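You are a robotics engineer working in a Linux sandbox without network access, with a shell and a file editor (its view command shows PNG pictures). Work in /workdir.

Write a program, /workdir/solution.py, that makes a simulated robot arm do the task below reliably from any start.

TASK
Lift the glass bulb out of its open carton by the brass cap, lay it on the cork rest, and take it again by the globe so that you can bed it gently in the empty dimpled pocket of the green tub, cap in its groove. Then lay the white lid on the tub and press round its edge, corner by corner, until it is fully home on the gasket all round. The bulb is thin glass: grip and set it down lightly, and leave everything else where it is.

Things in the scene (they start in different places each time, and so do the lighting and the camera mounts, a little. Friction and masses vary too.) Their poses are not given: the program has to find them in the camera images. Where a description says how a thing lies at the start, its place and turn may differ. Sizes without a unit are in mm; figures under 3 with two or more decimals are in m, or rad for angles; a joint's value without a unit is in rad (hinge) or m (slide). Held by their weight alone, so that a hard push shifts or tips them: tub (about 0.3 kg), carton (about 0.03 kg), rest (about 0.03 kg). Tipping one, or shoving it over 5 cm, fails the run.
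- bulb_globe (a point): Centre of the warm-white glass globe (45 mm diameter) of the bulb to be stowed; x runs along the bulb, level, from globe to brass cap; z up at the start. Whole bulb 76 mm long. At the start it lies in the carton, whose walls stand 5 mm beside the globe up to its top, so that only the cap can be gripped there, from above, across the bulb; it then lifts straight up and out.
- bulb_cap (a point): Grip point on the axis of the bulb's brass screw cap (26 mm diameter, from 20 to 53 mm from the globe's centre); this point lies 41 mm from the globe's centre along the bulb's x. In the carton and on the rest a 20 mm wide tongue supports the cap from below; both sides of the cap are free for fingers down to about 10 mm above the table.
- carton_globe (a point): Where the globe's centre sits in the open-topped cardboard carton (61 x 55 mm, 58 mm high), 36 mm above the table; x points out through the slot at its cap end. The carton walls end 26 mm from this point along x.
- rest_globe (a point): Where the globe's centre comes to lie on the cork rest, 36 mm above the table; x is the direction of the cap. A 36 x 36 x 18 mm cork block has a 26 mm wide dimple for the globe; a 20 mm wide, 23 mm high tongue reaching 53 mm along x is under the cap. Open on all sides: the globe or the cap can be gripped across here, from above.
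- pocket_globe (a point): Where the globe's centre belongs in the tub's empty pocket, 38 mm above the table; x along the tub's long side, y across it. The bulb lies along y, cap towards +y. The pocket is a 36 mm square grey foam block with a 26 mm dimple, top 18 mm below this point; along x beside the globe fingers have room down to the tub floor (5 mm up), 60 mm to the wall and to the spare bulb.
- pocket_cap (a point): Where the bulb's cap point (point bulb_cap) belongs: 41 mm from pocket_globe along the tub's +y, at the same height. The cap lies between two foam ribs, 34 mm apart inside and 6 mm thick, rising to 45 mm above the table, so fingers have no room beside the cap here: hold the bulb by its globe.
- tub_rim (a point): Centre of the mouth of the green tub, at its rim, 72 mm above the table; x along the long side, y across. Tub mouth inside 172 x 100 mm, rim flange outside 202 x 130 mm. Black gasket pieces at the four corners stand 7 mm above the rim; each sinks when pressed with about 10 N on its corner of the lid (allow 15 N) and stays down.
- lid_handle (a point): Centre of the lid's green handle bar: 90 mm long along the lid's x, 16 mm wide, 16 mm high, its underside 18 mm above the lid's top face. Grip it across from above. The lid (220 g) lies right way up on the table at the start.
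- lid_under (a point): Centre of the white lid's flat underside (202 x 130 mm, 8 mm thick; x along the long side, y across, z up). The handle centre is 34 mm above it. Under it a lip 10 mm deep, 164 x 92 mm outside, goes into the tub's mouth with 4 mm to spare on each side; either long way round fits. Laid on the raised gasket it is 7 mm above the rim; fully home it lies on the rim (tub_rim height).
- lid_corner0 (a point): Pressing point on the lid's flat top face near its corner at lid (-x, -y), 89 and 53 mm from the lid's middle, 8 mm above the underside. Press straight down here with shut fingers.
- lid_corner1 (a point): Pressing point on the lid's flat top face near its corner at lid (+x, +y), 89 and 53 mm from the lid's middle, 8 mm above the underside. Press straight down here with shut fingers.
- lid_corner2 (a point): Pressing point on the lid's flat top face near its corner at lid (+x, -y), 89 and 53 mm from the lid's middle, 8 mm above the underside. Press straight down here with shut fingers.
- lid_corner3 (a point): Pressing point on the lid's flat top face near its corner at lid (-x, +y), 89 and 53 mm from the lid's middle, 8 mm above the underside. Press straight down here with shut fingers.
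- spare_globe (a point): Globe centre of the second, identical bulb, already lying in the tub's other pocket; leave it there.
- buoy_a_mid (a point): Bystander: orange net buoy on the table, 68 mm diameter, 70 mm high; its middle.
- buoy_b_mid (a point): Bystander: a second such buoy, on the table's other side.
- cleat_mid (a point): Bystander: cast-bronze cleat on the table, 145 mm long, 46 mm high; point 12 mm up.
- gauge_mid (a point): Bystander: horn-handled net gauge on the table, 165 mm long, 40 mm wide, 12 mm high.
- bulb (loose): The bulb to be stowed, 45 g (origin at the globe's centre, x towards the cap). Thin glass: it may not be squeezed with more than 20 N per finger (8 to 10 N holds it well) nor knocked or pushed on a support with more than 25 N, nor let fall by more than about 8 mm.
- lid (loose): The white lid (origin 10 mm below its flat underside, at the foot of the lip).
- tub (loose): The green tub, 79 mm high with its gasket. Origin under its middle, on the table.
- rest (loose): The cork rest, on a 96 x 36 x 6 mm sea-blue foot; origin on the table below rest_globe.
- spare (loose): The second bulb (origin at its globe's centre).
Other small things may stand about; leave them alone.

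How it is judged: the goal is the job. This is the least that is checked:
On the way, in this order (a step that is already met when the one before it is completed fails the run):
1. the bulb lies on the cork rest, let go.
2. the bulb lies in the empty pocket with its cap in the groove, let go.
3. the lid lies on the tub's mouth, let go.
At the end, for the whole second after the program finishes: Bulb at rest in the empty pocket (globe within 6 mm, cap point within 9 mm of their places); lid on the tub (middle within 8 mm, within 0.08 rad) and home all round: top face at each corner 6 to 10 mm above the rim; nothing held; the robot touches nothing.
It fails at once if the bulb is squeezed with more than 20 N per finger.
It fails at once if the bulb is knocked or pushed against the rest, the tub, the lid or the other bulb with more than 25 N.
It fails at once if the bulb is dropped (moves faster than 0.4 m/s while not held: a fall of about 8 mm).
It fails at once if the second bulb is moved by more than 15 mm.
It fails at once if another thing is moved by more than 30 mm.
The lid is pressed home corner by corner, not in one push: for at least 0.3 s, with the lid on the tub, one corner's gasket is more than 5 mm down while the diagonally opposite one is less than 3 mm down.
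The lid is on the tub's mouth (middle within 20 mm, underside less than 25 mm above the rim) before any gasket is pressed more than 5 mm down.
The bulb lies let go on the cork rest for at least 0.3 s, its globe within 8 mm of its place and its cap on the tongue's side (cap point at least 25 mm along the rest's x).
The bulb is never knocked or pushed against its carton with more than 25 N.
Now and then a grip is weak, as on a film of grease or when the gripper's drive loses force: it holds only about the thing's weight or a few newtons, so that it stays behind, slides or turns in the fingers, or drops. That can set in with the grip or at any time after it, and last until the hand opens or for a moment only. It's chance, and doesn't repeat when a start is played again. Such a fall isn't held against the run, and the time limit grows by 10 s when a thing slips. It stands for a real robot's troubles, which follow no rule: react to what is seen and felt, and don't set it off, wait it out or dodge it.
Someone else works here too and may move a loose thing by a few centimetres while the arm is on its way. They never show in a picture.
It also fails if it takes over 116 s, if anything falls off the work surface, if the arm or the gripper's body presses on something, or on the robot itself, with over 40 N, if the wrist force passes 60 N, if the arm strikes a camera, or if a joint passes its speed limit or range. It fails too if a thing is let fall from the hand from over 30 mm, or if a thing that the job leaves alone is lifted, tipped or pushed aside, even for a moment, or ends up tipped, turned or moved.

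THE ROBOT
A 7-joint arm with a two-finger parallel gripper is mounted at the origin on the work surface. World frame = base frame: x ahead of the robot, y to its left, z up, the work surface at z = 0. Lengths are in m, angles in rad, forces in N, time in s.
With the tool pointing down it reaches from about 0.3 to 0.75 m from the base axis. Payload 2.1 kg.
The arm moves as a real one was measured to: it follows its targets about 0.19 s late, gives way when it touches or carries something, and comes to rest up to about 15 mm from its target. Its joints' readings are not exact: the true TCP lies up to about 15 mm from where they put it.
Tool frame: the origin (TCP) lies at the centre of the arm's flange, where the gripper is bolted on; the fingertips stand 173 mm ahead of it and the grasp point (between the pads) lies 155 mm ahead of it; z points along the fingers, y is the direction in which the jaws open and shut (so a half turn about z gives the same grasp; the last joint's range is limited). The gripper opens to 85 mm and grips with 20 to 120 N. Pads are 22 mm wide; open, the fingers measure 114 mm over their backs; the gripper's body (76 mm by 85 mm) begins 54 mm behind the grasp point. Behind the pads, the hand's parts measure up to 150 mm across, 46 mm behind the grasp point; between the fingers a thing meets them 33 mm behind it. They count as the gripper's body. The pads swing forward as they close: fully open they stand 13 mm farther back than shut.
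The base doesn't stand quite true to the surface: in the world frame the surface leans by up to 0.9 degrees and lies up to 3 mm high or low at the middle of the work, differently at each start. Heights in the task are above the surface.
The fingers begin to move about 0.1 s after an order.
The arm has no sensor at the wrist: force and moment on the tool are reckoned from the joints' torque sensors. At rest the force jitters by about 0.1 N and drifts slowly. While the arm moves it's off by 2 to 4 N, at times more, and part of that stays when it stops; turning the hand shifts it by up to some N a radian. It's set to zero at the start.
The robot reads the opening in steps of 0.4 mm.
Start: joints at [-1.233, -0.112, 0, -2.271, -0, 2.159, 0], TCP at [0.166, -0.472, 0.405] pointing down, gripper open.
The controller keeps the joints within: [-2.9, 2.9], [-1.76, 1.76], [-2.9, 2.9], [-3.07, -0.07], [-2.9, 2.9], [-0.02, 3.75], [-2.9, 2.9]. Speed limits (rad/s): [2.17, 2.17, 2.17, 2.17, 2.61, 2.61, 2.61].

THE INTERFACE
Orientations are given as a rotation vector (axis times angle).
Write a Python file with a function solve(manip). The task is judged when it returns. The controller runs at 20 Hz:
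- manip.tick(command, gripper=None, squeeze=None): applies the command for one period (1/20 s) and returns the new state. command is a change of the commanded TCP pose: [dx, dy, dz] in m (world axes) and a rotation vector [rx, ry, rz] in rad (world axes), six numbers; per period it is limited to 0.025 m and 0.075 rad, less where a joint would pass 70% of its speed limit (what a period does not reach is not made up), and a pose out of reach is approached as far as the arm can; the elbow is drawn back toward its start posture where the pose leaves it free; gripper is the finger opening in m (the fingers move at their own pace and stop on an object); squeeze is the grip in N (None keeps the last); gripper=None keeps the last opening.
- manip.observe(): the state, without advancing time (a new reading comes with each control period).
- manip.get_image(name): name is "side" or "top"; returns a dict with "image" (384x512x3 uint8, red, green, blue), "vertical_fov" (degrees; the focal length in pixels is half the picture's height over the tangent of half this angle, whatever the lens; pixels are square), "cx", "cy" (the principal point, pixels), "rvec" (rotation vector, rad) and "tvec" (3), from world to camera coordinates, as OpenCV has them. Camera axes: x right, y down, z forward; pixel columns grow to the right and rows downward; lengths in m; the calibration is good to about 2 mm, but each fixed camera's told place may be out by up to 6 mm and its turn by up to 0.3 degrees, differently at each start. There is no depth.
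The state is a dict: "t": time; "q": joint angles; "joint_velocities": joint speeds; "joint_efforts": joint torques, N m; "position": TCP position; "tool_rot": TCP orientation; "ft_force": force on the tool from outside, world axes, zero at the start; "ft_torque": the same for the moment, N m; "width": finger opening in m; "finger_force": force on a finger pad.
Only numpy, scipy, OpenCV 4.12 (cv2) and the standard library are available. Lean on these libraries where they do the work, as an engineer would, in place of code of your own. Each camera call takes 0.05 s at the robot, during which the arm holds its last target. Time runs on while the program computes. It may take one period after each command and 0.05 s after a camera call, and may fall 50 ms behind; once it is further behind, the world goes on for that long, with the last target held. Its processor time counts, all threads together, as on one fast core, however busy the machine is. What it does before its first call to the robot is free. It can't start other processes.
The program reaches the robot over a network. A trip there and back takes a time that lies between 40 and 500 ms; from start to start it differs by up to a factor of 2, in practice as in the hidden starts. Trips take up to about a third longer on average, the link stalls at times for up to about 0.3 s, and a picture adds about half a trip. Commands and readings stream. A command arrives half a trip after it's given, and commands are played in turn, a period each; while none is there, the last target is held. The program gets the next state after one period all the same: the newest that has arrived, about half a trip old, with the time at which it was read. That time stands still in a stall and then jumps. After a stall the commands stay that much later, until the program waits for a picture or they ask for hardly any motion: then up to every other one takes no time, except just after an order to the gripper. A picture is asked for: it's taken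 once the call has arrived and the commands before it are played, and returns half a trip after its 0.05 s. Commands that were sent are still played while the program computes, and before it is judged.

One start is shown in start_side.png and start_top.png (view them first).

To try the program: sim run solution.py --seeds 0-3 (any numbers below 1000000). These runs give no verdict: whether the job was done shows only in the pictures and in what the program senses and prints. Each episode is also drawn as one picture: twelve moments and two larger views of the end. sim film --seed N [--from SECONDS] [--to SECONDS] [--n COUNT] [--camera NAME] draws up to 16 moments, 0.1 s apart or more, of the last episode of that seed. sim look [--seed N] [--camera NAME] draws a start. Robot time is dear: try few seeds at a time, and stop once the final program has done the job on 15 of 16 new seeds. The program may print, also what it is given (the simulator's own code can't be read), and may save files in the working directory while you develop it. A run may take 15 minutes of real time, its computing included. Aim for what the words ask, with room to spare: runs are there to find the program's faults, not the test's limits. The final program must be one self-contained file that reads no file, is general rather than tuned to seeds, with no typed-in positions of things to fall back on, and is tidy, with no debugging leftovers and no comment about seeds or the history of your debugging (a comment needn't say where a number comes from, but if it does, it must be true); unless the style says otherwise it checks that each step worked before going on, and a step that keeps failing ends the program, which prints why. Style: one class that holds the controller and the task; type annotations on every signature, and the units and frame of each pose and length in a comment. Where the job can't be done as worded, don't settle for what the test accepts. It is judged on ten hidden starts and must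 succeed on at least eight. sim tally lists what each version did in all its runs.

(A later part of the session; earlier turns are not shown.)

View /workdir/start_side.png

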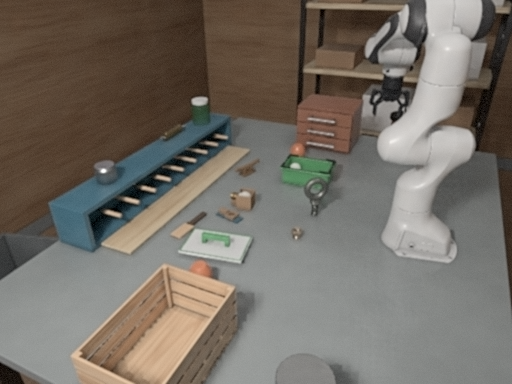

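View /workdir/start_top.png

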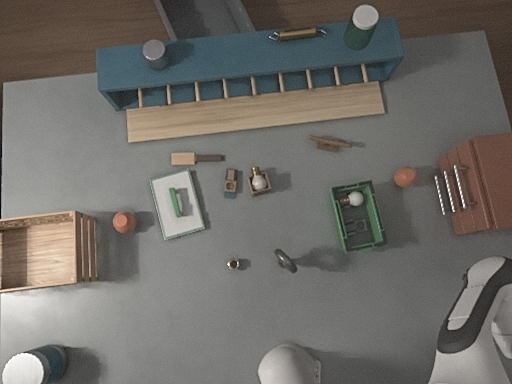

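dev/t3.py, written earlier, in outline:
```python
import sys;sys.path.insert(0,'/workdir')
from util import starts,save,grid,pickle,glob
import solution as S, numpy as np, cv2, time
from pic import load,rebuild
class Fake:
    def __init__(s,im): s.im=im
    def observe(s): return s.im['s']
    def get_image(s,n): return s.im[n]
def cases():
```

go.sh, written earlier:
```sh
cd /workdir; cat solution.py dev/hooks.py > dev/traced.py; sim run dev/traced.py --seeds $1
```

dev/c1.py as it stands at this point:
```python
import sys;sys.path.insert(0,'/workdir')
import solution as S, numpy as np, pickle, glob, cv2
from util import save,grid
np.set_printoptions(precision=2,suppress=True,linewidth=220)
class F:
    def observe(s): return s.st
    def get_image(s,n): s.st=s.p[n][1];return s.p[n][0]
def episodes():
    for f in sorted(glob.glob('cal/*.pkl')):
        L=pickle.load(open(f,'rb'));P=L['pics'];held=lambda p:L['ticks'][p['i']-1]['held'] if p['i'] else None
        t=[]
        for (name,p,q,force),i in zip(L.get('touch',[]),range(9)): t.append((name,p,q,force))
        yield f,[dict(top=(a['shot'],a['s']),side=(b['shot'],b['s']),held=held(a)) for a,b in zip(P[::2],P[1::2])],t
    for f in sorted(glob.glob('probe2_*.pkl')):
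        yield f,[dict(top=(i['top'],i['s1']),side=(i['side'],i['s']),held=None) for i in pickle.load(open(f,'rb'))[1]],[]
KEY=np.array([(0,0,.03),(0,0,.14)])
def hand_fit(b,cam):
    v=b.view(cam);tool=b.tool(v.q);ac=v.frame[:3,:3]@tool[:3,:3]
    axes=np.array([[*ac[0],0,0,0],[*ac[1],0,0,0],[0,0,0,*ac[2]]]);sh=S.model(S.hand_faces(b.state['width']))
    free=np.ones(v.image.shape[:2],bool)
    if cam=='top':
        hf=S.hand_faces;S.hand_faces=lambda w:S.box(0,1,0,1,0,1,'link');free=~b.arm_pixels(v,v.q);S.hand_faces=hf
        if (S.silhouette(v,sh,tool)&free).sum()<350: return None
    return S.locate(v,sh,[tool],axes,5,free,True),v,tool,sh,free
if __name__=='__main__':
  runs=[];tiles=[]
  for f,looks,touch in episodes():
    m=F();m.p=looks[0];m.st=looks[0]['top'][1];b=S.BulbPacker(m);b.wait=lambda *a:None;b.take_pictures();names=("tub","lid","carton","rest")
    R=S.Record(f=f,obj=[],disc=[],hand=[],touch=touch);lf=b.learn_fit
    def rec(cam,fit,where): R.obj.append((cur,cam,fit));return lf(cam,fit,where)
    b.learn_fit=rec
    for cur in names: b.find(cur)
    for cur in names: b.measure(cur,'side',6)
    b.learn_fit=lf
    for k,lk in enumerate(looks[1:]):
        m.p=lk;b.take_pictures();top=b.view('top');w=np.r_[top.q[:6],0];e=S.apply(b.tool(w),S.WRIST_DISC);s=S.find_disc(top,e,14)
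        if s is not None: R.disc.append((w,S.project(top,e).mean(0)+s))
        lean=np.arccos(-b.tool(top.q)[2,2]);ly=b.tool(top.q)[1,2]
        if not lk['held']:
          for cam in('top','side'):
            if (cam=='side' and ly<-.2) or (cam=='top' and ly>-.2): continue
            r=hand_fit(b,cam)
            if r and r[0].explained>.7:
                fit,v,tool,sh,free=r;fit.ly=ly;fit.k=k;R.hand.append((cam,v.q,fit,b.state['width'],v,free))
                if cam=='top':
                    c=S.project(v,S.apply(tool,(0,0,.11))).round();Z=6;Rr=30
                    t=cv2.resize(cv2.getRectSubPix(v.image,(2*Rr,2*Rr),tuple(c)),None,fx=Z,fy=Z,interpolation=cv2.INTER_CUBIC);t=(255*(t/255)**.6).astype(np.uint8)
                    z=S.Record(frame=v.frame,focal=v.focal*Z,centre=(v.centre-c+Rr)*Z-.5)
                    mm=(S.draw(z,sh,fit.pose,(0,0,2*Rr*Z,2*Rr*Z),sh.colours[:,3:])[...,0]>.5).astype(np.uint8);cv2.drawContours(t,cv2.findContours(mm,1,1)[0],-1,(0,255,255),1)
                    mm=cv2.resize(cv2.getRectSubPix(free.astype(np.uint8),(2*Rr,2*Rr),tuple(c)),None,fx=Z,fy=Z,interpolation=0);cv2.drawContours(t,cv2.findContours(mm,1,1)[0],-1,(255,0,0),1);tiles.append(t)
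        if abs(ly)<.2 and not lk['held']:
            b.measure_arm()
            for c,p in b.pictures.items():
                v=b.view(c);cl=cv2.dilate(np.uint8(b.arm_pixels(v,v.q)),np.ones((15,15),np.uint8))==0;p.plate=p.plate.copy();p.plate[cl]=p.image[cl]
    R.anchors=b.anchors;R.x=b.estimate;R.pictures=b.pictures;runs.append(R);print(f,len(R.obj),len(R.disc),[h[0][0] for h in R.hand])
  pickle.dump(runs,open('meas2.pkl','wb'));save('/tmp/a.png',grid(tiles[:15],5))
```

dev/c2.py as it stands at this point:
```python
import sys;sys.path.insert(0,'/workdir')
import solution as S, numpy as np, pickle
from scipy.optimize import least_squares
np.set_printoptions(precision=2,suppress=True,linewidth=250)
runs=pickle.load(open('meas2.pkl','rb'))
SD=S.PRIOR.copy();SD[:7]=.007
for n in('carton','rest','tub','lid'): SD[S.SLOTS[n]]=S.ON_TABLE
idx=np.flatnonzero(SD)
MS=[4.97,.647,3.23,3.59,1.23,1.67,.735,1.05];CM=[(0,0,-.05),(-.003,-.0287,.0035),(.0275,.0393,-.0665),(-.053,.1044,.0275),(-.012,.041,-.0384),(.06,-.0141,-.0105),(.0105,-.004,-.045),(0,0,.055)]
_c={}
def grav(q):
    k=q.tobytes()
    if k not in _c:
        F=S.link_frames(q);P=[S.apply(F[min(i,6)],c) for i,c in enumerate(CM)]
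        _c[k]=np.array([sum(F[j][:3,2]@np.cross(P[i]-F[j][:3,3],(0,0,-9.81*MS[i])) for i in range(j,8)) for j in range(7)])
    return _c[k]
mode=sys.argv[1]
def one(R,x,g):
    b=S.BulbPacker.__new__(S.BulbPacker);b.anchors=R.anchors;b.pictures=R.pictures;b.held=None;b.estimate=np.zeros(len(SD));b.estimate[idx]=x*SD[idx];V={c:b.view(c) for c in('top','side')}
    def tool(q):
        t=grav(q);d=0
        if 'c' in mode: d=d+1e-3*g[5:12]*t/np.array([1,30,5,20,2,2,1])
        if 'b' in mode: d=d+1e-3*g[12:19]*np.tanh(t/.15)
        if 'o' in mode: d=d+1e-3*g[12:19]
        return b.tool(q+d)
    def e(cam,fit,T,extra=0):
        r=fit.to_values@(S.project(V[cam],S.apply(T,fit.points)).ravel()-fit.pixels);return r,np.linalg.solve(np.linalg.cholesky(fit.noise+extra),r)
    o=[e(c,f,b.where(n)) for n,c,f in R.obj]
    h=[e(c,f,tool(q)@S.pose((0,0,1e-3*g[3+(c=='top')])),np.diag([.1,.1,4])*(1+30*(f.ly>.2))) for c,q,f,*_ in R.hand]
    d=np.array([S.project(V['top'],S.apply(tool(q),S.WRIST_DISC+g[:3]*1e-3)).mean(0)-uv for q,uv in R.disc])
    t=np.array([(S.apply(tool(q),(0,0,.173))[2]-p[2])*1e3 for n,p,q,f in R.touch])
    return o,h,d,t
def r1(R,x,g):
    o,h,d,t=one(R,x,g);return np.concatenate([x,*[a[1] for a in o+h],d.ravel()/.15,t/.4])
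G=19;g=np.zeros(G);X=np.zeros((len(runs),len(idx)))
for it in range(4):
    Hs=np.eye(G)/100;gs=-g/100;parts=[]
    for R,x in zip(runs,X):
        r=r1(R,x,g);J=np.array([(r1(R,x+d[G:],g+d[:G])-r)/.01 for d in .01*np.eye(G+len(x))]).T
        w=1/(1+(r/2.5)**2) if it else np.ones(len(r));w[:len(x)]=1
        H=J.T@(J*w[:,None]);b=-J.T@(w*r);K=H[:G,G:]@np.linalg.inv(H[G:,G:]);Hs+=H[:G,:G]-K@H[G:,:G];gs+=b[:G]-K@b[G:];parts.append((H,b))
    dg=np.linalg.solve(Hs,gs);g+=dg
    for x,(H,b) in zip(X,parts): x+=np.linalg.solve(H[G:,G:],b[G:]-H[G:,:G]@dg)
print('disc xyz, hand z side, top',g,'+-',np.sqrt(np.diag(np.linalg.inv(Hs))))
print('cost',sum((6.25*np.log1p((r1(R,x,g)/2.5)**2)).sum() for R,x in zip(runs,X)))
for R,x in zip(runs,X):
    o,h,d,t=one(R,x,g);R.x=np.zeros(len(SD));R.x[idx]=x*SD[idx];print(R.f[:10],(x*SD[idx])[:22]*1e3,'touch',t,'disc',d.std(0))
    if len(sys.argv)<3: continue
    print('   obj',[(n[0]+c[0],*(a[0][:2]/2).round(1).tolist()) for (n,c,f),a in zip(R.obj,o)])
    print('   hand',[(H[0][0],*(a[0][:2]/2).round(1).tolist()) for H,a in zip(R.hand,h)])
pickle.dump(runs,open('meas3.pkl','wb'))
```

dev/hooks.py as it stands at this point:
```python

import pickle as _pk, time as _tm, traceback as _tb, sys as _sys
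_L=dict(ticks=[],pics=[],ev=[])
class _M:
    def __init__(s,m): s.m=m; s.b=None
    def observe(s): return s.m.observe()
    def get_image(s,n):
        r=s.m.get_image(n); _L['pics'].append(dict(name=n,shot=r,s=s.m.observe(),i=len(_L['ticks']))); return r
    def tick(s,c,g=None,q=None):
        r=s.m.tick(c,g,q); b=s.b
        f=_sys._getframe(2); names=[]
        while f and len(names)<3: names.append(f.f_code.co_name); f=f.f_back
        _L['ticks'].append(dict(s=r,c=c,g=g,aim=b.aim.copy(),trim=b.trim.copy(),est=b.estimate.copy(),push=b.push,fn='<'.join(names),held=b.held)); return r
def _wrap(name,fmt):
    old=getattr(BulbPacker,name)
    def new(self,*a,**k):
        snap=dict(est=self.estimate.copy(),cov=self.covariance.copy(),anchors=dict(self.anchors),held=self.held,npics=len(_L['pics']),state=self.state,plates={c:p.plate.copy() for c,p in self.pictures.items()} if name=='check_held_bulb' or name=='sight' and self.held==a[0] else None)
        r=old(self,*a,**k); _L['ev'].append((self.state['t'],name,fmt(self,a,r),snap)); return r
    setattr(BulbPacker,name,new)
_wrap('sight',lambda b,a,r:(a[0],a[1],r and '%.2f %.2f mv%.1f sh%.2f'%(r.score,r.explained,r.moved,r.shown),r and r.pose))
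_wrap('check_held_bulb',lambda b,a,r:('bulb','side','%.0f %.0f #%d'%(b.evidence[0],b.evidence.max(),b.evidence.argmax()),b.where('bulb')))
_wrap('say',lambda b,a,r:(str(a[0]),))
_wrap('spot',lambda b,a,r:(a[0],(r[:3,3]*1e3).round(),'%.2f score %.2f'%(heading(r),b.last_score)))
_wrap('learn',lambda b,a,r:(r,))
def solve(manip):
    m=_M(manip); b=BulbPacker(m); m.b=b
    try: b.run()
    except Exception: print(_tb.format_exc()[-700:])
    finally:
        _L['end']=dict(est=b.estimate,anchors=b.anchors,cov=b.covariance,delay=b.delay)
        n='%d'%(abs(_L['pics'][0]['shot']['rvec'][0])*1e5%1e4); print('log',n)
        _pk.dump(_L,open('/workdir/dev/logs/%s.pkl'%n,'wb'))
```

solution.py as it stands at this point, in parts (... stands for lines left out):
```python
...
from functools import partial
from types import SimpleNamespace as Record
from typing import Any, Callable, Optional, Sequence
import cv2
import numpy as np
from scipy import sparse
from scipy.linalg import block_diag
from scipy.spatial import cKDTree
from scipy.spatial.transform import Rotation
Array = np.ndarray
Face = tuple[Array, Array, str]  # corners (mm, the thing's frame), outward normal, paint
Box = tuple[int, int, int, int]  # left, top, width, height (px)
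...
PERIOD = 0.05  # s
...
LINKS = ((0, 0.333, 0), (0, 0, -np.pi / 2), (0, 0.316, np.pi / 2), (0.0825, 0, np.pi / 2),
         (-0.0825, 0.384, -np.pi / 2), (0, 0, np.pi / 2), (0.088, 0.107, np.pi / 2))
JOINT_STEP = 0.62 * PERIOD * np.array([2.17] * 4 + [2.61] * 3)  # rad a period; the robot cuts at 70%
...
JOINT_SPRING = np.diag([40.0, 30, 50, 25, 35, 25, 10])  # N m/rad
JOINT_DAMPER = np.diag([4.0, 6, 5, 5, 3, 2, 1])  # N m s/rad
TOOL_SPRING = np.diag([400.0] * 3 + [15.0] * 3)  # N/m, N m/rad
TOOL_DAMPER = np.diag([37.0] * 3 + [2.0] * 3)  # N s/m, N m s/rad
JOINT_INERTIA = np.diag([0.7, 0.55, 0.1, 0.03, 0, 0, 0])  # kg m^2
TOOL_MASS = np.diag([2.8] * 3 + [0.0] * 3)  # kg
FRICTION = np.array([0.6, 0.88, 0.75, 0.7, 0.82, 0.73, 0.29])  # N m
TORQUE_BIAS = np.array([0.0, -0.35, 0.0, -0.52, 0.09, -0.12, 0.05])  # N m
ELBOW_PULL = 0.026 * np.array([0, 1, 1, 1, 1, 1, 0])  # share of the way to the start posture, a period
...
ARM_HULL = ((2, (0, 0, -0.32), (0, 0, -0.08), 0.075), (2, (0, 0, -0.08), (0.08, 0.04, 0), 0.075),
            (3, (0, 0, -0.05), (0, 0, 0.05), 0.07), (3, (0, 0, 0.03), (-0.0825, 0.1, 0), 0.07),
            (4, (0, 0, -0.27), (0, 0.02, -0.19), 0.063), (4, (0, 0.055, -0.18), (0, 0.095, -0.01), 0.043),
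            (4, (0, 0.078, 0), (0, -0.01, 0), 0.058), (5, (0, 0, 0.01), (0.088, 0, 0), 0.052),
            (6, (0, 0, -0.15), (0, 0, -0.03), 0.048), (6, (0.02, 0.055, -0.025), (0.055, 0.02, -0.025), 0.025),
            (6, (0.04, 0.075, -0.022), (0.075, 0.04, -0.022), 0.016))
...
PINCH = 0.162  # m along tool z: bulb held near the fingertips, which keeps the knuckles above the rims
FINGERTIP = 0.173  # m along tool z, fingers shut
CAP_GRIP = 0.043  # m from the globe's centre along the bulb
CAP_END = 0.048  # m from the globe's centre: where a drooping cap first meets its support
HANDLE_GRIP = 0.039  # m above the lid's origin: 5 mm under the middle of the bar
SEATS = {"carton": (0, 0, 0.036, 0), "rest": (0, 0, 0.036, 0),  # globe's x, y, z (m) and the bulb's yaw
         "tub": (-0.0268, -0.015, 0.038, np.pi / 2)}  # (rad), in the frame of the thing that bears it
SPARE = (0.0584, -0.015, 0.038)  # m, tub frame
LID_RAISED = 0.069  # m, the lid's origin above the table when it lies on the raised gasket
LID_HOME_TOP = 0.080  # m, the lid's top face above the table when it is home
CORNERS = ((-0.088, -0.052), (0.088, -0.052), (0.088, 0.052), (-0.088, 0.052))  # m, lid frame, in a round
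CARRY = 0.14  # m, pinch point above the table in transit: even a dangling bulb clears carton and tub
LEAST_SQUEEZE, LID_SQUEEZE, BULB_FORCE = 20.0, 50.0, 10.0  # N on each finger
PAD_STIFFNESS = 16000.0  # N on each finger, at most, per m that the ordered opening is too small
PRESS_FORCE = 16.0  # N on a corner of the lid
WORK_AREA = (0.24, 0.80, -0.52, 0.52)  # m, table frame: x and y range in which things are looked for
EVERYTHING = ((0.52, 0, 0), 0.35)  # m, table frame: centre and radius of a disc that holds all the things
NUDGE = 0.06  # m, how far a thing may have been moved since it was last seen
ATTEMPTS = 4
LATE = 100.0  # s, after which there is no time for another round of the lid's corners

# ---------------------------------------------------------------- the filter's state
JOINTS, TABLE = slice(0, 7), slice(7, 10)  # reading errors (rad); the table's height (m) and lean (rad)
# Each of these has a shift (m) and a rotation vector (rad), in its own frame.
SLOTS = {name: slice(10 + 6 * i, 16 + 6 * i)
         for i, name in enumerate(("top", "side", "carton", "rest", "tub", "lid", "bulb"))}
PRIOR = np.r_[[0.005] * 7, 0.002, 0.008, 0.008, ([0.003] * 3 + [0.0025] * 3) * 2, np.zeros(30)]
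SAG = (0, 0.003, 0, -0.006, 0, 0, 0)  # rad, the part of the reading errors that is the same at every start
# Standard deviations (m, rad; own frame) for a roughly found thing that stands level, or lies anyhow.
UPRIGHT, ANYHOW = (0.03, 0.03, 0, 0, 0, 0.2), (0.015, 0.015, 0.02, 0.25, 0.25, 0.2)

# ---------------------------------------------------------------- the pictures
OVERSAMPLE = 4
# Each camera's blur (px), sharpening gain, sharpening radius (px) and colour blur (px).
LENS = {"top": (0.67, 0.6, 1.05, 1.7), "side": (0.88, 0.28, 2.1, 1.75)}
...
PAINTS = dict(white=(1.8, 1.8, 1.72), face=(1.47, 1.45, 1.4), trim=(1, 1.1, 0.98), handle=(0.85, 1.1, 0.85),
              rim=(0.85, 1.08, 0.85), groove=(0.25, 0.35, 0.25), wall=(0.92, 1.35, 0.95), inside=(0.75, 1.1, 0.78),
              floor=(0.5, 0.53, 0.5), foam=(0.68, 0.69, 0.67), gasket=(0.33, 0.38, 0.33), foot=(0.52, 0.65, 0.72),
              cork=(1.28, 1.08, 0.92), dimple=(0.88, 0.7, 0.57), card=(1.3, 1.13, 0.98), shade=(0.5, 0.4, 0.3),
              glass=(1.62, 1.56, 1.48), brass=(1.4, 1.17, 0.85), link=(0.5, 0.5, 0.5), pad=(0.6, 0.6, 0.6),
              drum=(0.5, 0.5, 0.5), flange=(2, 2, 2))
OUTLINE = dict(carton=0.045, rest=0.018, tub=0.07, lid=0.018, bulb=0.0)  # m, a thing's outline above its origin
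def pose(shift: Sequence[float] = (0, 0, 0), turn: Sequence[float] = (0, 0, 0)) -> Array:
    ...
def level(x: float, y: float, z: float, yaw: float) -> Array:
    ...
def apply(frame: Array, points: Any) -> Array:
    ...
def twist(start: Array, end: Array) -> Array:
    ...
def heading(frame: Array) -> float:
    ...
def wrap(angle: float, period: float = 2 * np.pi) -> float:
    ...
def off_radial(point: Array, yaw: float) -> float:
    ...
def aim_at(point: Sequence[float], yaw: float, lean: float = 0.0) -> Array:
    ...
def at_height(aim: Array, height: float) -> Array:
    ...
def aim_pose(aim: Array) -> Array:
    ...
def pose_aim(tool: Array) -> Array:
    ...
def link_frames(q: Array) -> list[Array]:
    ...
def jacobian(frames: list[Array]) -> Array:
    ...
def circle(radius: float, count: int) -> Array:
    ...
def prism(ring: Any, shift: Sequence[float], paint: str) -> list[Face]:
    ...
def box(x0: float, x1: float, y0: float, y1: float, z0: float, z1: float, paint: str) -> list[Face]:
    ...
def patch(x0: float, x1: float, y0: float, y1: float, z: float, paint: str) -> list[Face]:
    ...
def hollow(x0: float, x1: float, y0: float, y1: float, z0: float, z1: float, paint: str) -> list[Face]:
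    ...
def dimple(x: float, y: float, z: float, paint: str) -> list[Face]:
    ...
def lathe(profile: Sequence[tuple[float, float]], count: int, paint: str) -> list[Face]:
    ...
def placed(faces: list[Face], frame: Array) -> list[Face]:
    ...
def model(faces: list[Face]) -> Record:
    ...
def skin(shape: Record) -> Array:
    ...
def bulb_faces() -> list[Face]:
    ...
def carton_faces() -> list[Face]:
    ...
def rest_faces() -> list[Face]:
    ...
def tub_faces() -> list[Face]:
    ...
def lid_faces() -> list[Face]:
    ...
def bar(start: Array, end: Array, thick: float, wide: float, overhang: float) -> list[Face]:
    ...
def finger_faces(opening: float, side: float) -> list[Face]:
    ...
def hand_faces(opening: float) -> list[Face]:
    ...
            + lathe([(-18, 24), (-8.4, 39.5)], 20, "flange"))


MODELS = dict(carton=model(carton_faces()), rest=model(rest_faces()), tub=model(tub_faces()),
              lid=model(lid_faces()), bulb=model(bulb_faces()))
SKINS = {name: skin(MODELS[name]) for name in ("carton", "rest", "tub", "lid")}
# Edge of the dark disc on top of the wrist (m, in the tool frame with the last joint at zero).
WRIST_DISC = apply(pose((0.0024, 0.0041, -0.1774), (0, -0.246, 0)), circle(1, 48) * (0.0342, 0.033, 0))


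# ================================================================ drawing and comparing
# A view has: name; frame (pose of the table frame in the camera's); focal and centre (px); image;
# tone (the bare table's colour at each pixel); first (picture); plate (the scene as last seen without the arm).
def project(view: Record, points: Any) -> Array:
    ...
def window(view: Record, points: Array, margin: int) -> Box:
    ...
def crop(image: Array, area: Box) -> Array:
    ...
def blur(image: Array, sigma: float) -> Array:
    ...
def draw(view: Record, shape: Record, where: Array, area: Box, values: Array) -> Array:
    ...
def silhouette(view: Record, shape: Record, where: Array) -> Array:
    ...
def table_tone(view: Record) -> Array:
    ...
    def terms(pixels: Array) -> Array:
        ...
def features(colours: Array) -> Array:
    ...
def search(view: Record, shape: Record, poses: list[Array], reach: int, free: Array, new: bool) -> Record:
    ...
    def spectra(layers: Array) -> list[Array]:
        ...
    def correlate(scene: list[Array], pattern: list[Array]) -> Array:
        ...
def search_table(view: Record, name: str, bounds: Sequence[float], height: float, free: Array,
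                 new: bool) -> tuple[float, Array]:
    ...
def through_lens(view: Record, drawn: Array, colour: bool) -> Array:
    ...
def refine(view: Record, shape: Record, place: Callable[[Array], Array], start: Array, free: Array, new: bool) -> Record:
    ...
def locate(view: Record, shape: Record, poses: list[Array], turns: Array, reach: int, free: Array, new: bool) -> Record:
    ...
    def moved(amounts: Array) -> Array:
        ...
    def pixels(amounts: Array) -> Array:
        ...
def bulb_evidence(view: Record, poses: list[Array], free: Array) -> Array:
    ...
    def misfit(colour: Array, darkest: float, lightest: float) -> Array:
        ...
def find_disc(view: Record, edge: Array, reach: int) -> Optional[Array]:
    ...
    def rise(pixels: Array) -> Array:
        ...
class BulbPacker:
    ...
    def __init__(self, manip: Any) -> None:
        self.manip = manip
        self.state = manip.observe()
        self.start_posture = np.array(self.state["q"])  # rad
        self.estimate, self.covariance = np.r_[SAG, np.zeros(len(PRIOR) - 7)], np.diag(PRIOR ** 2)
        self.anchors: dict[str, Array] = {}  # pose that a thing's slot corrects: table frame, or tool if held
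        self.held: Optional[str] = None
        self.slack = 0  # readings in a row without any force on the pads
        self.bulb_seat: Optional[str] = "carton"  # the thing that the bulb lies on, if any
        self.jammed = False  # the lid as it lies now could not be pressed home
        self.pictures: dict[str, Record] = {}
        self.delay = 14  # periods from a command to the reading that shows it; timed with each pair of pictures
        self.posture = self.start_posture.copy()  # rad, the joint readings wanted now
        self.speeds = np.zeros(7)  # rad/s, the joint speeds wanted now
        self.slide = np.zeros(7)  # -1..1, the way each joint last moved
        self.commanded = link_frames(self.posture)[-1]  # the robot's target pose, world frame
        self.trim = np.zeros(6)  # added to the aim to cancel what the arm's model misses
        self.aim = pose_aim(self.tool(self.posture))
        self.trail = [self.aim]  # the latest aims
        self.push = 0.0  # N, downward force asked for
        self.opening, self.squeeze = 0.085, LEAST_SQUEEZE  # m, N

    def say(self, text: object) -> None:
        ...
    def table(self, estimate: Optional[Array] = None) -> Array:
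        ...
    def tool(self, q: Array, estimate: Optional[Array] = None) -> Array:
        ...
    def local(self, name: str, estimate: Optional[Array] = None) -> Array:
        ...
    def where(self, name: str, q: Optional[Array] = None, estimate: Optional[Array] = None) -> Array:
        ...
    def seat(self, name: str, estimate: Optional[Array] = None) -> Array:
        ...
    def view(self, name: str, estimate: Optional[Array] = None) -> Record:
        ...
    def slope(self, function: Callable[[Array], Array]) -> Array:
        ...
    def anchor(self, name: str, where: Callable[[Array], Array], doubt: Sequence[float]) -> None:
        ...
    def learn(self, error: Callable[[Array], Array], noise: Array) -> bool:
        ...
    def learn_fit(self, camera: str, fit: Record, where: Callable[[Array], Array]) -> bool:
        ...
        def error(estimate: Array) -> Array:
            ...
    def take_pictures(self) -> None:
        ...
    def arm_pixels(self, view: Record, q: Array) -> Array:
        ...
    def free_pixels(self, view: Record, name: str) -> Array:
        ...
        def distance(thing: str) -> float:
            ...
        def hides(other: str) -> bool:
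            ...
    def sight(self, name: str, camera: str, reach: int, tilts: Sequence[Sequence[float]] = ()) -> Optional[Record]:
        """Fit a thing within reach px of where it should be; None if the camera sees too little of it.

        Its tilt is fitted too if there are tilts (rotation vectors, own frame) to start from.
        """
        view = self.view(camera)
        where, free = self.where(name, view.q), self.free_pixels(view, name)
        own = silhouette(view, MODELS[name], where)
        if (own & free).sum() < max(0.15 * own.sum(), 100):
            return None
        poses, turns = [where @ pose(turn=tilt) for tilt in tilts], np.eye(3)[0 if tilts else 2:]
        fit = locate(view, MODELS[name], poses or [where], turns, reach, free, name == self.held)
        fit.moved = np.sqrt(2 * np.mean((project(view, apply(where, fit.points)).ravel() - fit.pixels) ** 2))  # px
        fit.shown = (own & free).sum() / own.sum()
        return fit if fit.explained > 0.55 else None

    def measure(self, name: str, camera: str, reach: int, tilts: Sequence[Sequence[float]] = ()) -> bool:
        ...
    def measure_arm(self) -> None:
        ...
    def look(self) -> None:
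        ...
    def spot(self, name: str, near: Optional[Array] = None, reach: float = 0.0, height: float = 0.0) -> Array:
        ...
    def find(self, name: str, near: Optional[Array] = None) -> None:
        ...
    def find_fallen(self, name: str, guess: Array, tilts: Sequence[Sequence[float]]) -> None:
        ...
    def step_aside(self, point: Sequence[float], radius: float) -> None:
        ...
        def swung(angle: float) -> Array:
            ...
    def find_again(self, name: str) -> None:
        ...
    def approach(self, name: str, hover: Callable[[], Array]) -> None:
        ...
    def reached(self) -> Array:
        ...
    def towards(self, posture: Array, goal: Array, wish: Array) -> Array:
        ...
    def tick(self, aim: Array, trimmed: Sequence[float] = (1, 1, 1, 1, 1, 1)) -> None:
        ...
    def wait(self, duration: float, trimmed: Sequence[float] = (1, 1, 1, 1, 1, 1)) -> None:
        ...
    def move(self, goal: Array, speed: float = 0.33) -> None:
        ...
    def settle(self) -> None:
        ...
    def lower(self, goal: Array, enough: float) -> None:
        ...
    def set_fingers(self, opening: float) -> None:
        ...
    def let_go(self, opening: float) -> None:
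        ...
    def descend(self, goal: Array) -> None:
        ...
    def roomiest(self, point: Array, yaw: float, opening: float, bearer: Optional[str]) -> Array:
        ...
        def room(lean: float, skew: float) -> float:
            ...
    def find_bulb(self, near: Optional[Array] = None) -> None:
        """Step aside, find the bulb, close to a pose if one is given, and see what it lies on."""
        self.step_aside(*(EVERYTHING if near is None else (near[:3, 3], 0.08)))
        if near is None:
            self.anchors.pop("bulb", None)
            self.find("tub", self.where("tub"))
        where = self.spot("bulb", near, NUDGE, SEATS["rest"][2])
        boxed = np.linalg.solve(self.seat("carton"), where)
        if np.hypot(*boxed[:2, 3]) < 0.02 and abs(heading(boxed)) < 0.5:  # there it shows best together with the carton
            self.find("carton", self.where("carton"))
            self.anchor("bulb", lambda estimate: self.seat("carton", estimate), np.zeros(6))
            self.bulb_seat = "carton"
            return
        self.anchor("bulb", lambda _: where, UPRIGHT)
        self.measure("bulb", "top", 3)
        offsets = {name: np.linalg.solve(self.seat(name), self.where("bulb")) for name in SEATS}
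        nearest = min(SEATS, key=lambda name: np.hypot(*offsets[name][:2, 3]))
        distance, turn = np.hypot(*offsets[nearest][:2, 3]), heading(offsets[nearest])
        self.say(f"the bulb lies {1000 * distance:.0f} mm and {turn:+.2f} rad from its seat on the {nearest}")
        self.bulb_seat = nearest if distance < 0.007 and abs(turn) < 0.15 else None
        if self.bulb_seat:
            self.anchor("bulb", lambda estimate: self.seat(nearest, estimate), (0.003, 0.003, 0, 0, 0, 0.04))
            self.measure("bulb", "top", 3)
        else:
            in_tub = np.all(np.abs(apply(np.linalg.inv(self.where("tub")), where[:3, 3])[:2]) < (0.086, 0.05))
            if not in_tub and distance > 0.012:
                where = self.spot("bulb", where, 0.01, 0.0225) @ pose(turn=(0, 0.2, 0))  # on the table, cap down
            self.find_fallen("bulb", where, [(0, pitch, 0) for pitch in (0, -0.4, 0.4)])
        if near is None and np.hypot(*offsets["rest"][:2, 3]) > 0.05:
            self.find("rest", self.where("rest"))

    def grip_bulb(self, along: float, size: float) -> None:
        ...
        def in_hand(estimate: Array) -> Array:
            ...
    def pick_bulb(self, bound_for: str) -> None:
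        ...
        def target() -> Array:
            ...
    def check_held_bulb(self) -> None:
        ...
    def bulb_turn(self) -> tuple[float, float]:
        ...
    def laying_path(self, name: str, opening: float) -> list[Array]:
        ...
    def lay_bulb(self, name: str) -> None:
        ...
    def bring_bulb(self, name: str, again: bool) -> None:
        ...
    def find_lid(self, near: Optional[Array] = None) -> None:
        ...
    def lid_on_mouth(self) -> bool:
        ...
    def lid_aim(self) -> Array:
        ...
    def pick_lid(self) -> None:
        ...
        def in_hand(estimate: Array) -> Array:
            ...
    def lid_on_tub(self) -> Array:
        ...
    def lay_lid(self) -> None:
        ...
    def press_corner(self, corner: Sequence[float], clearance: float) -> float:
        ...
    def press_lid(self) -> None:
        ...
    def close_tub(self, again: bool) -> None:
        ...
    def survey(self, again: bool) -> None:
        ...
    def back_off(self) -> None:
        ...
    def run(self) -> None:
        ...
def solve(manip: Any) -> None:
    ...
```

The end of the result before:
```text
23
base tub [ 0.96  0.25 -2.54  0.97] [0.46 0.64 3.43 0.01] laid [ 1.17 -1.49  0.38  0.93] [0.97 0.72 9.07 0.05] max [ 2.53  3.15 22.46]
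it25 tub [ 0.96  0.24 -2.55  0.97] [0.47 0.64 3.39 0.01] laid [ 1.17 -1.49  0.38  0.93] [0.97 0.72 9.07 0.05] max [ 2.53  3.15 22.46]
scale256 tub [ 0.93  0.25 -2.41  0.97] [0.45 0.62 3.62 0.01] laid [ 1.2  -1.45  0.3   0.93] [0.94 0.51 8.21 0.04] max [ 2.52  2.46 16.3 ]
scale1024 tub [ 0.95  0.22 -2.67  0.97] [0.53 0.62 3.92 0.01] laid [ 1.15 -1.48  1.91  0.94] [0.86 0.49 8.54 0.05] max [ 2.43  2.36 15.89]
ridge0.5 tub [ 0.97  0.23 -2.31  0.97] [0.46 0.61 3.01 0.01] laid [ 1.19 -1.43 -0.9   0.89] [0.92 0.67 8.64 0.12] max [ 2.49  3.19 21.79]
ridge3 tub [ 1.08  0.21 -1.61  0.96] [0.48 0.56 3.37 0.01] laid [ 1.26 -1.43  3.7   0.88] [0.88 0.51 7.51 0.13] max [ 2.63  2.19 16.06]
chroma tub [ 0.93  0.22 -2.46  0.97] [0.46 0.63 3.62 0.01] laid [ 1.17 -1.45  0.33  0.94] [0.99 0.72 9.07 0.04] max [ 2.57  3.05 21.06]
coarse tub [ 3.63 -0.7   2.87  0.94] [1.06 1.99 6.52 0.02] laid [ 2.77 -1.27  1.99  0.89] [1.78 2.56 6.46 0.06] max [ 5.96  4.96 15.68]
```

```bash
cd /workdir/dev; cat > lidoff.py <<'EOF'
from t3 import *
np.set_printoptions(precision=1)
for n in sys.argv[1:]:
    L=load(n);E=L['ev']
    for i,(t,k,v,snap) in enumerate(E):
        if k=='sight' and v[0]=='lid' and v[2] and t>20:
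            b=rebuild(L,snap);vw=b.view(v[1]);W=b.where('lid',vw.q);F=v[3];eye=np.linalg.inv(vw.frame)[:3,3];p=F[:3,3]+(0,0,.018);z=(.069 if abs(W[2,3]-.069)<.01 else W[2,3])+.018;p=eye+(p-eye)*(z-eye[2])/(p[2]-eye[2])
            print(n,'%.0f'%t,v[1],snap['held'],v[2],'at',W[:3,3]*1e3,'seen-predicted',(p-W[:3,3])[:2]*1e3,'rot',S.twist(W,F)[3:]*1e3,('seen-tub',(p-b.where('tub')[:3,3])[:2]*1e3) if z>.08 and not snap['held'] else '')
EOF
OMP_NUM_THREADS=1 python lidoff.py b_9268 b_2761 b_7786 s0_a
```

```text
b_9268 49 side None 0.69 0.95 mv0.4 sh1.00 at [ 530.1 -334.     0. ] seen-predicted [ 1.9 -0.8] rot [ 0.   0.  14.1] 
b_9268 57 side lid 0.45 0.91 mv1.8 sh0.91 at [532.3 290.1 108.2] seen-predicted [-6.5  2.1] rot [17.4 57.8  3.1] 
b_9268 65 top None 0.82 0.97 mv1.5 sh1.00 at [534.2 292.2  67.1] seen-predicted [-3.8  2.3] rot [-0.   0.   4.7] ('seen-tub', array([-3.8,  2. ]))
b_2761 52 top None 0.10 0.96 mv0.4 sh0.18 at [510.2 279.8   0. ] seen-predicted [-1.2  0.4] rot [0. 0. 4.] 
b_2761 52 side None 0.71 0.97 mv0.1 sh1.00 at [510.2 279.8   0. ] seen-predicted [ 0.3 -0.1] rot [ 0.   0.  -1.2] 
b_2761 60 side lid 0.91 0.98 mv0.7 sh0.89 at [ 429.1 -202.6  109.1] seen-predicted [3.1 0.5] rot [ 12.6 -19.    5.7] 
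b_2761 67 top None 0.64 0.85 mv0.9 sh1.00 at [ 431.7 -206.    68. ] seen-predicted [-0.9  2.4] rot [ 0. -0. 14.] ('seen-tub', array([-0.7,  2.7]))
b_7786 45 side None 0.75 0.96 mv0.1 sh1.00 at [512.3 234.9   0. ] seen-predicted [-0.1 -0.2] rot [0.  0.  4.5] 
b_7786 53 side lid 0.76 0.98 mv1.0 sh0.88 at [ 524.8 -239.7  106.6] seen-predicted [3.6 2.1] rot [12.6 -2.7 12. ] 
b_7786 59 top None 0.75 0.90 mv0.5 sh1.00 at [ 526.9 -242.9   69.7] seen-predicted [0.3 1.1] rot [ 0.  -0.   6.2] ('seen-tub', array([0. , 1.7]))
s0_a 36 top None 0.18 0.96 mv0.2 at [437.8 281.7   0. ] seen-predicted [0.5 0.5] rot [ 0.   0.  -1.9] 
s0_a 42 side lid 0.92 0.97 mv0.8 at [ 557.4 -290.8  100.2] seen-predicted [-0.6  6. ] rot [ -0.2   0.1 -28.5]
```

```bash
cd /workdir && python - <<'EOF'
s=open('solution.py').read()
a="        fit.moved = np.sqrt(2 * np.mean((project(view, apply(where, fit.points)).ravel() - fit.pixels) ** 2))  # px\n"
assert a in s
s=s.replace(a,"        fit.moved = np.linalg.norm(project(view, fit.pose[:3, 3]) - project(view, where[:3, 3]))  # px\n")
open('solution.py','w').write(s)
EOF
cd dev; for n in 9268 2761 7786; do cp logs/b_$n.pkl cal/f_$n.pkl; done; cat > c1.py <<'EOF'
import sys;sys.path.insert(0,'/workdir')
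import solution as S, numpy as np, pickle, glob, cv2, os
np.set_printoptions(precision=2,suppress=True,linewidth=220)
class F:
    def observe(s): return s.st
    def get_image(s,n): s.st=s.p[n][1];return s.p[n][0]
def episode(f):
    if f.startswith('cal'):
        L=pickle.load(open(f,'rb'));P=L['pics'];T=L['ticks'];held=lambda p:T[p['i']-1]['held'] if p['i'] else None
        lid=None;h=[i for i,k in enumerate(T) if k['held']=='lid'];touch=list(L.get('touch',[]))
        if '/f_' in f:
            top=[e[2][3] for e in L['ev'] if e[1]=='sight' and e[2][:2]==('lid','top') and e[2][2] and e[0]>T[h[-1]]['s']['t']]
            lid=(T[h[0]]['s']['q'],T[h[-1]]['s']['q'],h[-1],top[0])
            ends=[T[i] for i in range(len(T)-1) if T[i]['fn'].startswith('wait<press') and not T[i+1]['fn'].startswith('wait')][4:8]
            touch=[('press',(0,0,.080),k['s']['q'],19) for k in ends]
        return [dict(top=(a['shot'],a['s']),side=(b['shot'],b['s']),held=held(a),i=a['i']) for a,b in zip(P[::2],P[1::2])],touch,lid
    return [dict(top=(i['top'],i['s1']),side=(i['side'],i['s']),held=None,i=0) for i in pickle.load(open(f,'rb'))[1]],[],None
def hand_fit(b,cam):
    v=b.view(cam);tool=b.tool(v.q);sh=S.model(S.hand_faces(b.state['width']));free=np.ones(v.image.shape[:2],bool)
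    if cam=='top':
        hf=S.hand_faces;S.hand_faces=lambda w:S.box(0,1,0,1,0,1,'link');free=~b.arm_pixels(v,v.q);S.hand_faces=hf
        if (S.silhouette(v,sh,tool)&free).sum()<350: return None
    return S.locate(v,sh,[tool],(v.frame@tool)[2:3,:3],5,free,True)
def work(f):
    looks,touch,lid=episode(f)
    m=F();m.p=looks[0];m.st=looks[0]['top'][1];b=S.BulbPacker(m);b.wait=lambda *a:None;b.take_pictures();names=("tub","lid","carton","rest")
    R=S.Record(f=f,obj=[],disc=[],hand=[],touch=touch,lid=None);lf=b.learn_fit
    def rec(cam,fit,where): R.obj.append((cur,cam,fit));return lf(cam,fit,where)
    b.learn_fit=rec
    for cur in names: b.find(cur)
    for cur in names: b.measure(cur,'side',6)
    b.learn_fit=lf
    for k,lk in enumerate(looks[1:]):
        m.p=lk;b.take_pictures();top=b.view('top');w=np.r_[top.q[:6],0];e=S.apply(b.tool(w),S.WRIST_DISC);s=S.find_disc(top,e,14)
        if s is not None: R.disc.append((w,S.project(top,e).mean(0)+s))
        ly=b.tool(top.q)[1,2]
        if lid and R.lid is None and lk['i']>lid[2]: R.lid=(lid[0],lid[1],S.locate(top,S.MODELS['lid'],[S.level(*lid[3][:2,3],.069,S.heading(lid[3]))],np.eye(3)[2:],3,~b.arm_pixels(top,top.q),False))
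        if not lk['held']:
          for cam in('top','side'):
            if (cam=='side' and ly<-.2) or (cam=='top' and ly>-.2): continue
            fit=hand_fit(b,cam)
            if fit and fit.explained>.7: fit.ly=ly;R.hand.append((cam,top.q,fit))
        if abs(ly)<.2 and not lk['held']:
            b.measure_arm()
            for c,p in b.pictures.items():
                v=b.view(c);cl=cv2.dilate(np.uint8(b.arm_pixels(v,v.q)),np.ones((15,15),np.uint8))==0;p.plate=p.plate.copy();p.plate[cl]=p.image[cl]
    R.anchors=b.anchors;R.pictures={c:S.Record(focal=p.focal,centre=p.centre) for c,p in b.pictures.items()};print(f,len(R.obj),len(R.disc),''.join(h[0][0] for h in R.hand),len(touch));return R
if __name__=='__main__':
    from multiprocessing import Pool
    pickle.dump(Pool(4).map(work,sorted(glob.glob('cal/*.pkl'))+sorted(glob.glob('probe2_*.pkl'))),open('meas2.pkl','wb'))
EOF
python - <<'EOF'
s=open('c2.py').read()
s=s.replace("        return b.tool(q+d)","        return b.tool(q+d+np.array(S.SAG))")
s=s.replace("    return o,h,d,t\n","""    l=[]
    if R.lid:
        qg,qr,f=R.lid;ih=np.linalg.solve(tool(qg),b.where('lid'));T=tool(qr)@S.pose(ih[:3,3]*(1,0,1),(np.pi,0,0));yaw=S.heading(f.pose)+S.wrap(S.heading(T)-S.heading(f.pose),np.pi)
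        l=[e('top',f,S.level(*T[:2,3],.069,yaw))]
    return o,h,d,t,l
""")
s=s.replace("o,h,d,t=one(R,x,g);return np.concatenate([x,*[a[1] for a in o+h],d.ravel()/.15,t/.4])","o,h,d,t,l=one(R,x,g);return np.concatenate([x,*[a[1] for a in o+h+l],d.ravel()/.15,t/.6])")
s=s.replace("-p[2])*1e3 for","-p[2])*1e3+(f>10)*g[19] for").replace("G=19","G=20")
s=s.replace("o,h,d,t=one(R,x,g);R.x","o,h,d,t,l=one(R,x,g);R.x").replace("[:22]*1e3,'touch',t,","[:10]*1e3,'lid',[a[0]/2 for a in l],'touch',t,")
s=s.replace("g,'+-',","g,'\\n+-',").replace("SD[:7]=.007","SD[:7]=.005").replace("S.ON_TABLE","S.UPRIGHT")
open('c2.py','w').write(s)
EOF
export OMP_NUM_THREADS=1; python c1.py; (python c2.py o > /tmp/o.txt &  python c2.py n > /tmp/n.txt & python c2.py oc > /tmp/c.txt & python c2.py ob > /tmp/b.txt & wait); cat /tmp/n.txt /tmp/o.txt; head -3 /tmp/c.txt
```

```text
cal/1508.pkl 8 14 stttssssssss 3
probe2_1799215716250096901.pkl 8 13 sssssssstssss 0
cal/8550.pkl 8 10 stttssssss 3
cal/f_2761.pkl 8 12 sssssss 4
probe2_1799215718538354542.pkl 8 12 sssssssstssss 0
cal/6707.pkl 8 10 stttsssssss 1
cal/f_9268.pkl 8 11 ssssssss 4
probe2_1799215721850198247.pkl 8 13 sssssssstssss 0
cal/2484.pkl 8 12 stttssssss 3
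cal/f_7786.pkl 8 10 sssssss 4
probe2_1799215721405848289.pkl 8 13 sssssssstssss 0
disc xyz, hand z side, top [-0.06  0.36  0.29  0.54  1.46  0.    0.    0.    0.    0.    0.    0.    0.    0.    0.    0.    0.    0.    0.    0.02] 
+- [ 0.3   0.25  0.26  0.41  0.54 10.   10.   10.   10.   10.   10.   10.   10.   10.   10.   10.   10.   10.   10.    0.78]
cost 488.67557693495485
cal/1508.p [ 0.75 -2.55  2.01 -3.73  2.89 -9.35 -0.96 -0.34 -4.99  3.64] lid [] touch [-0.02  0.35 -0.08] disc [0.24 0.13]
cal/2484.p [-4.86  0.05  6.26 -3.42  1.84 -4.01 -0.21  1.92  8.95  1.4 ] lid [] touch [-0.36  0.26 -0.08] disc [0.15 0.13]
cal/6707.p [-0.59 -1.12  1.82 -2.24  2.77 -6.24 -0.49 -1.06 11.86  2.26] lid [] touch [0.06] disc [0.16 0.12]
cal/8550.p [ 4.34 -2.61 -3.18 -3.86  0.44 -2.7  -0.13  2.87  2.57  2.64] lid [] touch [-0.11  0.43  0.09] disc [0.29 0.09]
cal/f_2761 [-2.45 -2.84  4.43 -0.2   5.78 -5.61 -1.29  0.29  9.57 -4.99] lid [array([ 0.26,  0.08, -0.28])] touch [-0.01  0.03 -0.   -0.11] disc [0.23 0.1 ]
cal/f_7786 [-1.8   0.62  4.04 -3.56  7.75  0.68 -0.67  1.63 -3.14  7.53] lid [array([ 0.04,  0.25, -0.11])] touch [ 0.12 -0.22 -0.14  0.21] disc [0.27 0.14]
cal/f_9268 [-1.66 -1.75  6.43 -2.91  9.12 -2.43 -1.33 -0.23 -0.47  8.61] lid [array([ 0.09, -0.32, -0.22])] touch [ 0.13 -0.24 -0.05  0.28] disc [0.17 0.14]
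probe2_179 [-1.35  3.57  1.76 -3.   -1.84  3.9  -0.16  1.25 -0.28  0.49] lid [] touch [] disc [0.08 0.08]
probe2_179 [ 0.05  1.59  3.35 -1.51 -1.02  4.53 -0.59 -0.31 -0.81  2.67] lid [] touch [] disc [0.1 0.1]
probe2_179 [-2.55  1.05  5.34  0.91 -0.57  3.28 -0.46 -0.69  1.07 -6.13] lid [] touch [] disc [0.09 0.09]
probe2_179 [-1.75  1.11  3.83  1.56  4.41  1.29 -0.96  0.12  9.77 -3.1 ] lid [] touch [] disc [0.15 0.1 ]
disc xyz, hand z side, top [ -1.18  -2.07  -0.38   0.46   1.4    0.     0.     0.     0.     0.     0.     0.    -2.15  -0.61   3.38  -0.7   19.51  -6.93 -17.94   0.59] 
+- [ 0.41  0.51  0.34  0.42  0.67 10.   10.   10.   10.   10.   10.   10.    1.76  1.62  1.74  1.67  3.61  2.82  6.24  0.79]
cost 441.17047738047773
cal/1508.p [ 0.67 -2.14  0.36 -1.29  0.93 -7.6  -0.74 -0.06 -4.87  3.22] lid [] touch [ 0.04  0.28 -0.04] disc [0.25 0.13]
cal/2484.p [-4.72 -0.    4.22 -1.16 -0.52 -2.12  0.2   2.47  8.91  1.11] lid [] touch [-0.34  0.28 -0.05] disc [0.14 0.14]
cal/6707.p [ 0.08 -0.92 -0.67  0.42  1.17 -4.95 -0.41 -0.65 12.15  2.42] lid [] touch [0.1] disc [0.15 0.13]
cal/8550.p [ 4.48 -2.64 -5.16 -1.46 -1.86 -0.8   0.22  3.43  2.61  2.08] lid [] touch [-0.06  0.36  0.12] disc [0.29 0.1 ]
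cal/f_2761 [-0.84 -2.53 -0.14  1.36  0.17 -3.84 -0.81  0.91  9.53 -5.3 ] lid [array([ 0.06, -0.04, -0.16])] touch [-0.02  0.07  0.01 -0.13] disc [0.23 0.1 ]
cal/f_7786 [-0.68  0.73 -0.12 -2.35  1.36  2.71 -0.14  2.28 -3.09  6.89] lid [array([-0.15,  0.19,  0.03])] touch [ 0.14 -0.2  -0.16  0.18] disc [0.27 0.15]
cal/f_9268 [ 0.59 -0.84  1.52 -0.67  3.01 -0.17 -0.76  0.35 -0.31  8.44] lid [array([ 0.05, -0.1 , -0.08])] touch [ 0.12 -0.23 -0.05  0.27] disc [0.15 0.15]
probe2_179 [ 0.14  3.76 -1.82 -1.25 -2.49  4.76 -0.01  1.19 -0.25  0.58] lid [] touch [] disc [0.08 0.05]
probe2_179 [ 1.36  1.9   0.15  0.3  -0.71  5.2  -0.67 -0.58 -0.82  2.86] lid [] touch [] disc [0.11 0.08]
probe2_179 [-1.23  1.26  2.06  2.59 -0.4   3.38 -0.54 -0.88  1.16 -6.16] lid [] touch [] disc [0.11 0.07]
probe2_179 [-0.4   1.27  0.44  3.34  4.23  1.7  -0.83 -0.01  9.78 -3.04] lid [] touch [] disc [0.15 0.09]
disc xyz, hand z side, top [ -1.27  -2.15  -1.11   0.6    0.14   0.     0.41  -1.06   1.25  12.62  -8.25   0.11  -3.69  -0.65   4.66   0.41  20.8  -15.27 -17.09   0.44] 
+- [ 0.49  0.56  0.39  0.46  0.97 10.    1.12  0.46  3.24  5.48  4.78 10.    1.81  2.39  1.77  3.36  4.06  5.93  6.34  0.8 ]
cost 418.8977440860582
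```

```bash
cd /workdir && python - <<'EOF'
s=open('solution.py').read()
def rep(a,b,n=1):
    global s
    assert s.count(a)>=1,a
    s=s.replace(a,b,n)
rep("SAG = (0, 0.003, 0, -0.006, 0, 0, 0)  # rad, the part of the reading errors that is the same at every start",
    "USUAL_ERRORS = (-0.002, 0.0025, 0.0035, -0.0065, 0.0195, -0.007, -0.017)  # rad, common to all starts")
rep("np.r_[SAG,","np.r_[USUAL_ERRORS,")
rep("[0.005] * 7","[0.004] * 7")
rep("pose((0.0024, 0.0041, -0.1774)","pose((0.0012, 0.002, -0.1778)")
rep('''abs(turn) < 0.15 else None
        if self.bulb_seat:
            self.anchor("bulb", lambda estimate: self.seat(nearest, estimate), (0.003, 0.003, 0, 0, 0, 0.04))
''','''abs(turn) < 0.25 else None
        if self.bulb_seat:
            self.anchor("bulb", lambda estimate: self.seat(nearest, estimate), (0.002, 0.002, 0, 0, 0, 0.01))
''')
open('solution.py','w').write(s)
h=open('dev/hooks.py').read()
h=h.replace("        r=s.m.tick(c,g,q); b=s.b\n","""        b=s.b; n='%d'%(abs(_L['pics'][0]['shot']['rvec'][0])*1e5%1e4)
        if b.held and not s.was: s.n+=1; s.k=0
        s.was=b.held; s.k+=1
        for nth,at,dur,extra in _INJECT.get(n,()):
            if s.n==nth and at<=s.k*.05<at+dur and b.held: g=g+extra
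        r=s.m.tick(c,g,q)
""").replace("s.m=m; s.b=None","s.m=m; s.b=None; s.n=s.k=0; s.was=None")
open('dev/hooks.py','w').write(h)
open('dev/go.sh','w').write('cd /workdir; (cat solution.py; echo "_INJECT={$2}"; cat dev/hooks.py) > dev/traced.py; sim run dev/traced.py --seeds $1\n')
EOF
sed -i 's/S.SAG/S.USUAL_ERRORS/' dev/c2.py
bash dev/go.sh 1-4 "'9268':[(1,1.7,.4,.004)],'2761':[(3,2.1,.4,.024)],'3066':[(2,1.9,.4,.004)],'7786':[(1,1.2,.6,.00062),(2,1.2,.6,.0007)]"
```

```text
seed 1: ran (113.17 s, 3.78 s of it while the program computed)
  peaks (forces smoothed over 0.04 s; joint_speed as a share of its limit): {'wrist_N': 21.85, 'joint_speed': 0.6}
  printed:
     14.3 s: the bulb slipped out of the fingers
     17.7 s: the bulb lies 88 mm and +0.68 rad from its seat on the carton
     35.7 s: the bulb is set down +2.4 mm from the expected height
     39.2 s: the bulb lies 1 mm and +0.32 rad from its seat on the rest
     39.2 s: the bulb does not lie properly on the rest
     42.1 s: the bulb lies 1 mm and +0.33 rad from its seat on the rest
     57.6 s: the bulb is set down +2.5 mm from the expected height
     61.1 s: the bulb lies 3 mm and +0.06 rad from its seat on the rest
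     76.4 s: the bulb is set down -0.6 mm from the expected height
     79.6 s: the bulb lies 3 mm and -0.06 rad from its seat on the tub
     95.6 s: the lid is set down -0.1 mm from the expected height
     98.9 s: the lid lies at [-1.5  0.4 69.1] mm and -0.002 rad in the tub's frame
    111.2 s: the lid's corners are [ 1.3 -0.2 -0.1  0.5] mm above home
    111.7 s: done
    log 9268
seed 2: ran (108.54 s, 3.14 s of it while the program computed)
  peaks (forces smoothed over 0.04 s; joint_speed as a share of its limit): {'wrist_N': 24.32, 'joint_speed': 0.54}; upsets: ['rest was moved 19 mm at 3.5 s']
  printed:
     18.5 s: on a second look the rest is 20 mm from where it was
     24.4 s: the bulb is set down -0.9 mm from the expected height
     28.0 s: the bulb lies 1 mm and -0.08 rad from its seat on the rest
     45.0 s: the bulb is set down -0.3 mm from the expected height
     48.5 s: the bulb lies 2 mm and +0.04 rad from its seat on the tub
     59.5 s: the lid slipped out of the fingers
     62.7 s: the lid lies at [ 67.  177.8  11.9] mm and -0.127 rad in the tub's frame
     78.9 s: the lid is set down +0.1 mm from the expected height
     82.2 s: the lid lies at [-0.   0.1 68.9] mm and -0.000 rad in the tub's frame
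     95.3 s: the lid's corners are [-0.9 -0.7 -1.1 -2.2] mm above home
    106.5 s: the lid's corners are [-2.3 -1.7 -1.6 -2.3] mm above home
    107.0 s: done
    log 2761
seed 3: ran (48.23 s, 2.92 s of it while the program computed)
  peaks (forces smoothed over 0.04 s; joint_speed as a share of its limit): {'wrist_N': 3.86, 'joint_speed': 0.5}; upsets: ['rest was moved 25 mm at 3.2 s']
  printed:
     16.3 s: on a second look the rest is 24 mm from where it was
     20.5 s: on a second look the rest is 0 mm from where it was
     25.9 s: the bulb is set down +1.7 mm from the expected height
     29.1 s: the bulb lies 1 mm and +0.02 rad from its seat on the rest
     39.5 s: the bulb slipped out of the fingers
     42.1 s: the bulb is nowhere to be seen
     44.2 s: the bulb is nowhere to be seen
     46.4 s: the bulb is nowhere to be seen
     46.4 s: giving up: bedding the bulb in the tub failed 4 times, lastly for the reason above
    log 3066
seed 4: ran (100.72 s, 3.71 s of it while the program computed)
  peaks (forces smoothed over 0.04 s; joint_speed as a share of its limit): {'wrist_N': 22.0, 'joint_speed': 0.63}
  printed:
     14.0 s: the bulb slipped out of the fingers
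     17.1 s: the bulb lies 131 mm and -0.65 rad from its seat on the carton
     34.2 s: the bulb is set down +2.9 mm from the expected height
     37.6 s: the bulb lies 1 mm and +0.05 rad from its seat on the rest
     52.9 s: the bulb is set down +2.4 mm from the expected height
     56.2 s: the bulb lies 2 mm and +0.01 rad from its seat on the tub
     71.7 s: the lid is set down -3.6 mm from the expected height
     75.0 s: the lid lies at [ 0.3 -0.6 65.4] mm and +0.004 rad in the tub's frame
     87.0 s: the lid's corners are [ 1.6 -0.5 -1.3  0.1] mm above home
     98.0 s: the lid's corners are [ 0.2 -1.6 -1.8  0. ] mm above home
     98.5 s: done
    log 7786
seed 1 drawn, picture: /workdir/pics/film_39_1.png
seed 2 drawn, picture: /workdir/pics/film_39_2.png
seed 3 drawn, picture: /workdir/pics/film_39_3.png
seed 4 drawn, picture: /workdir/pics/film_39_4.png
4 run
```

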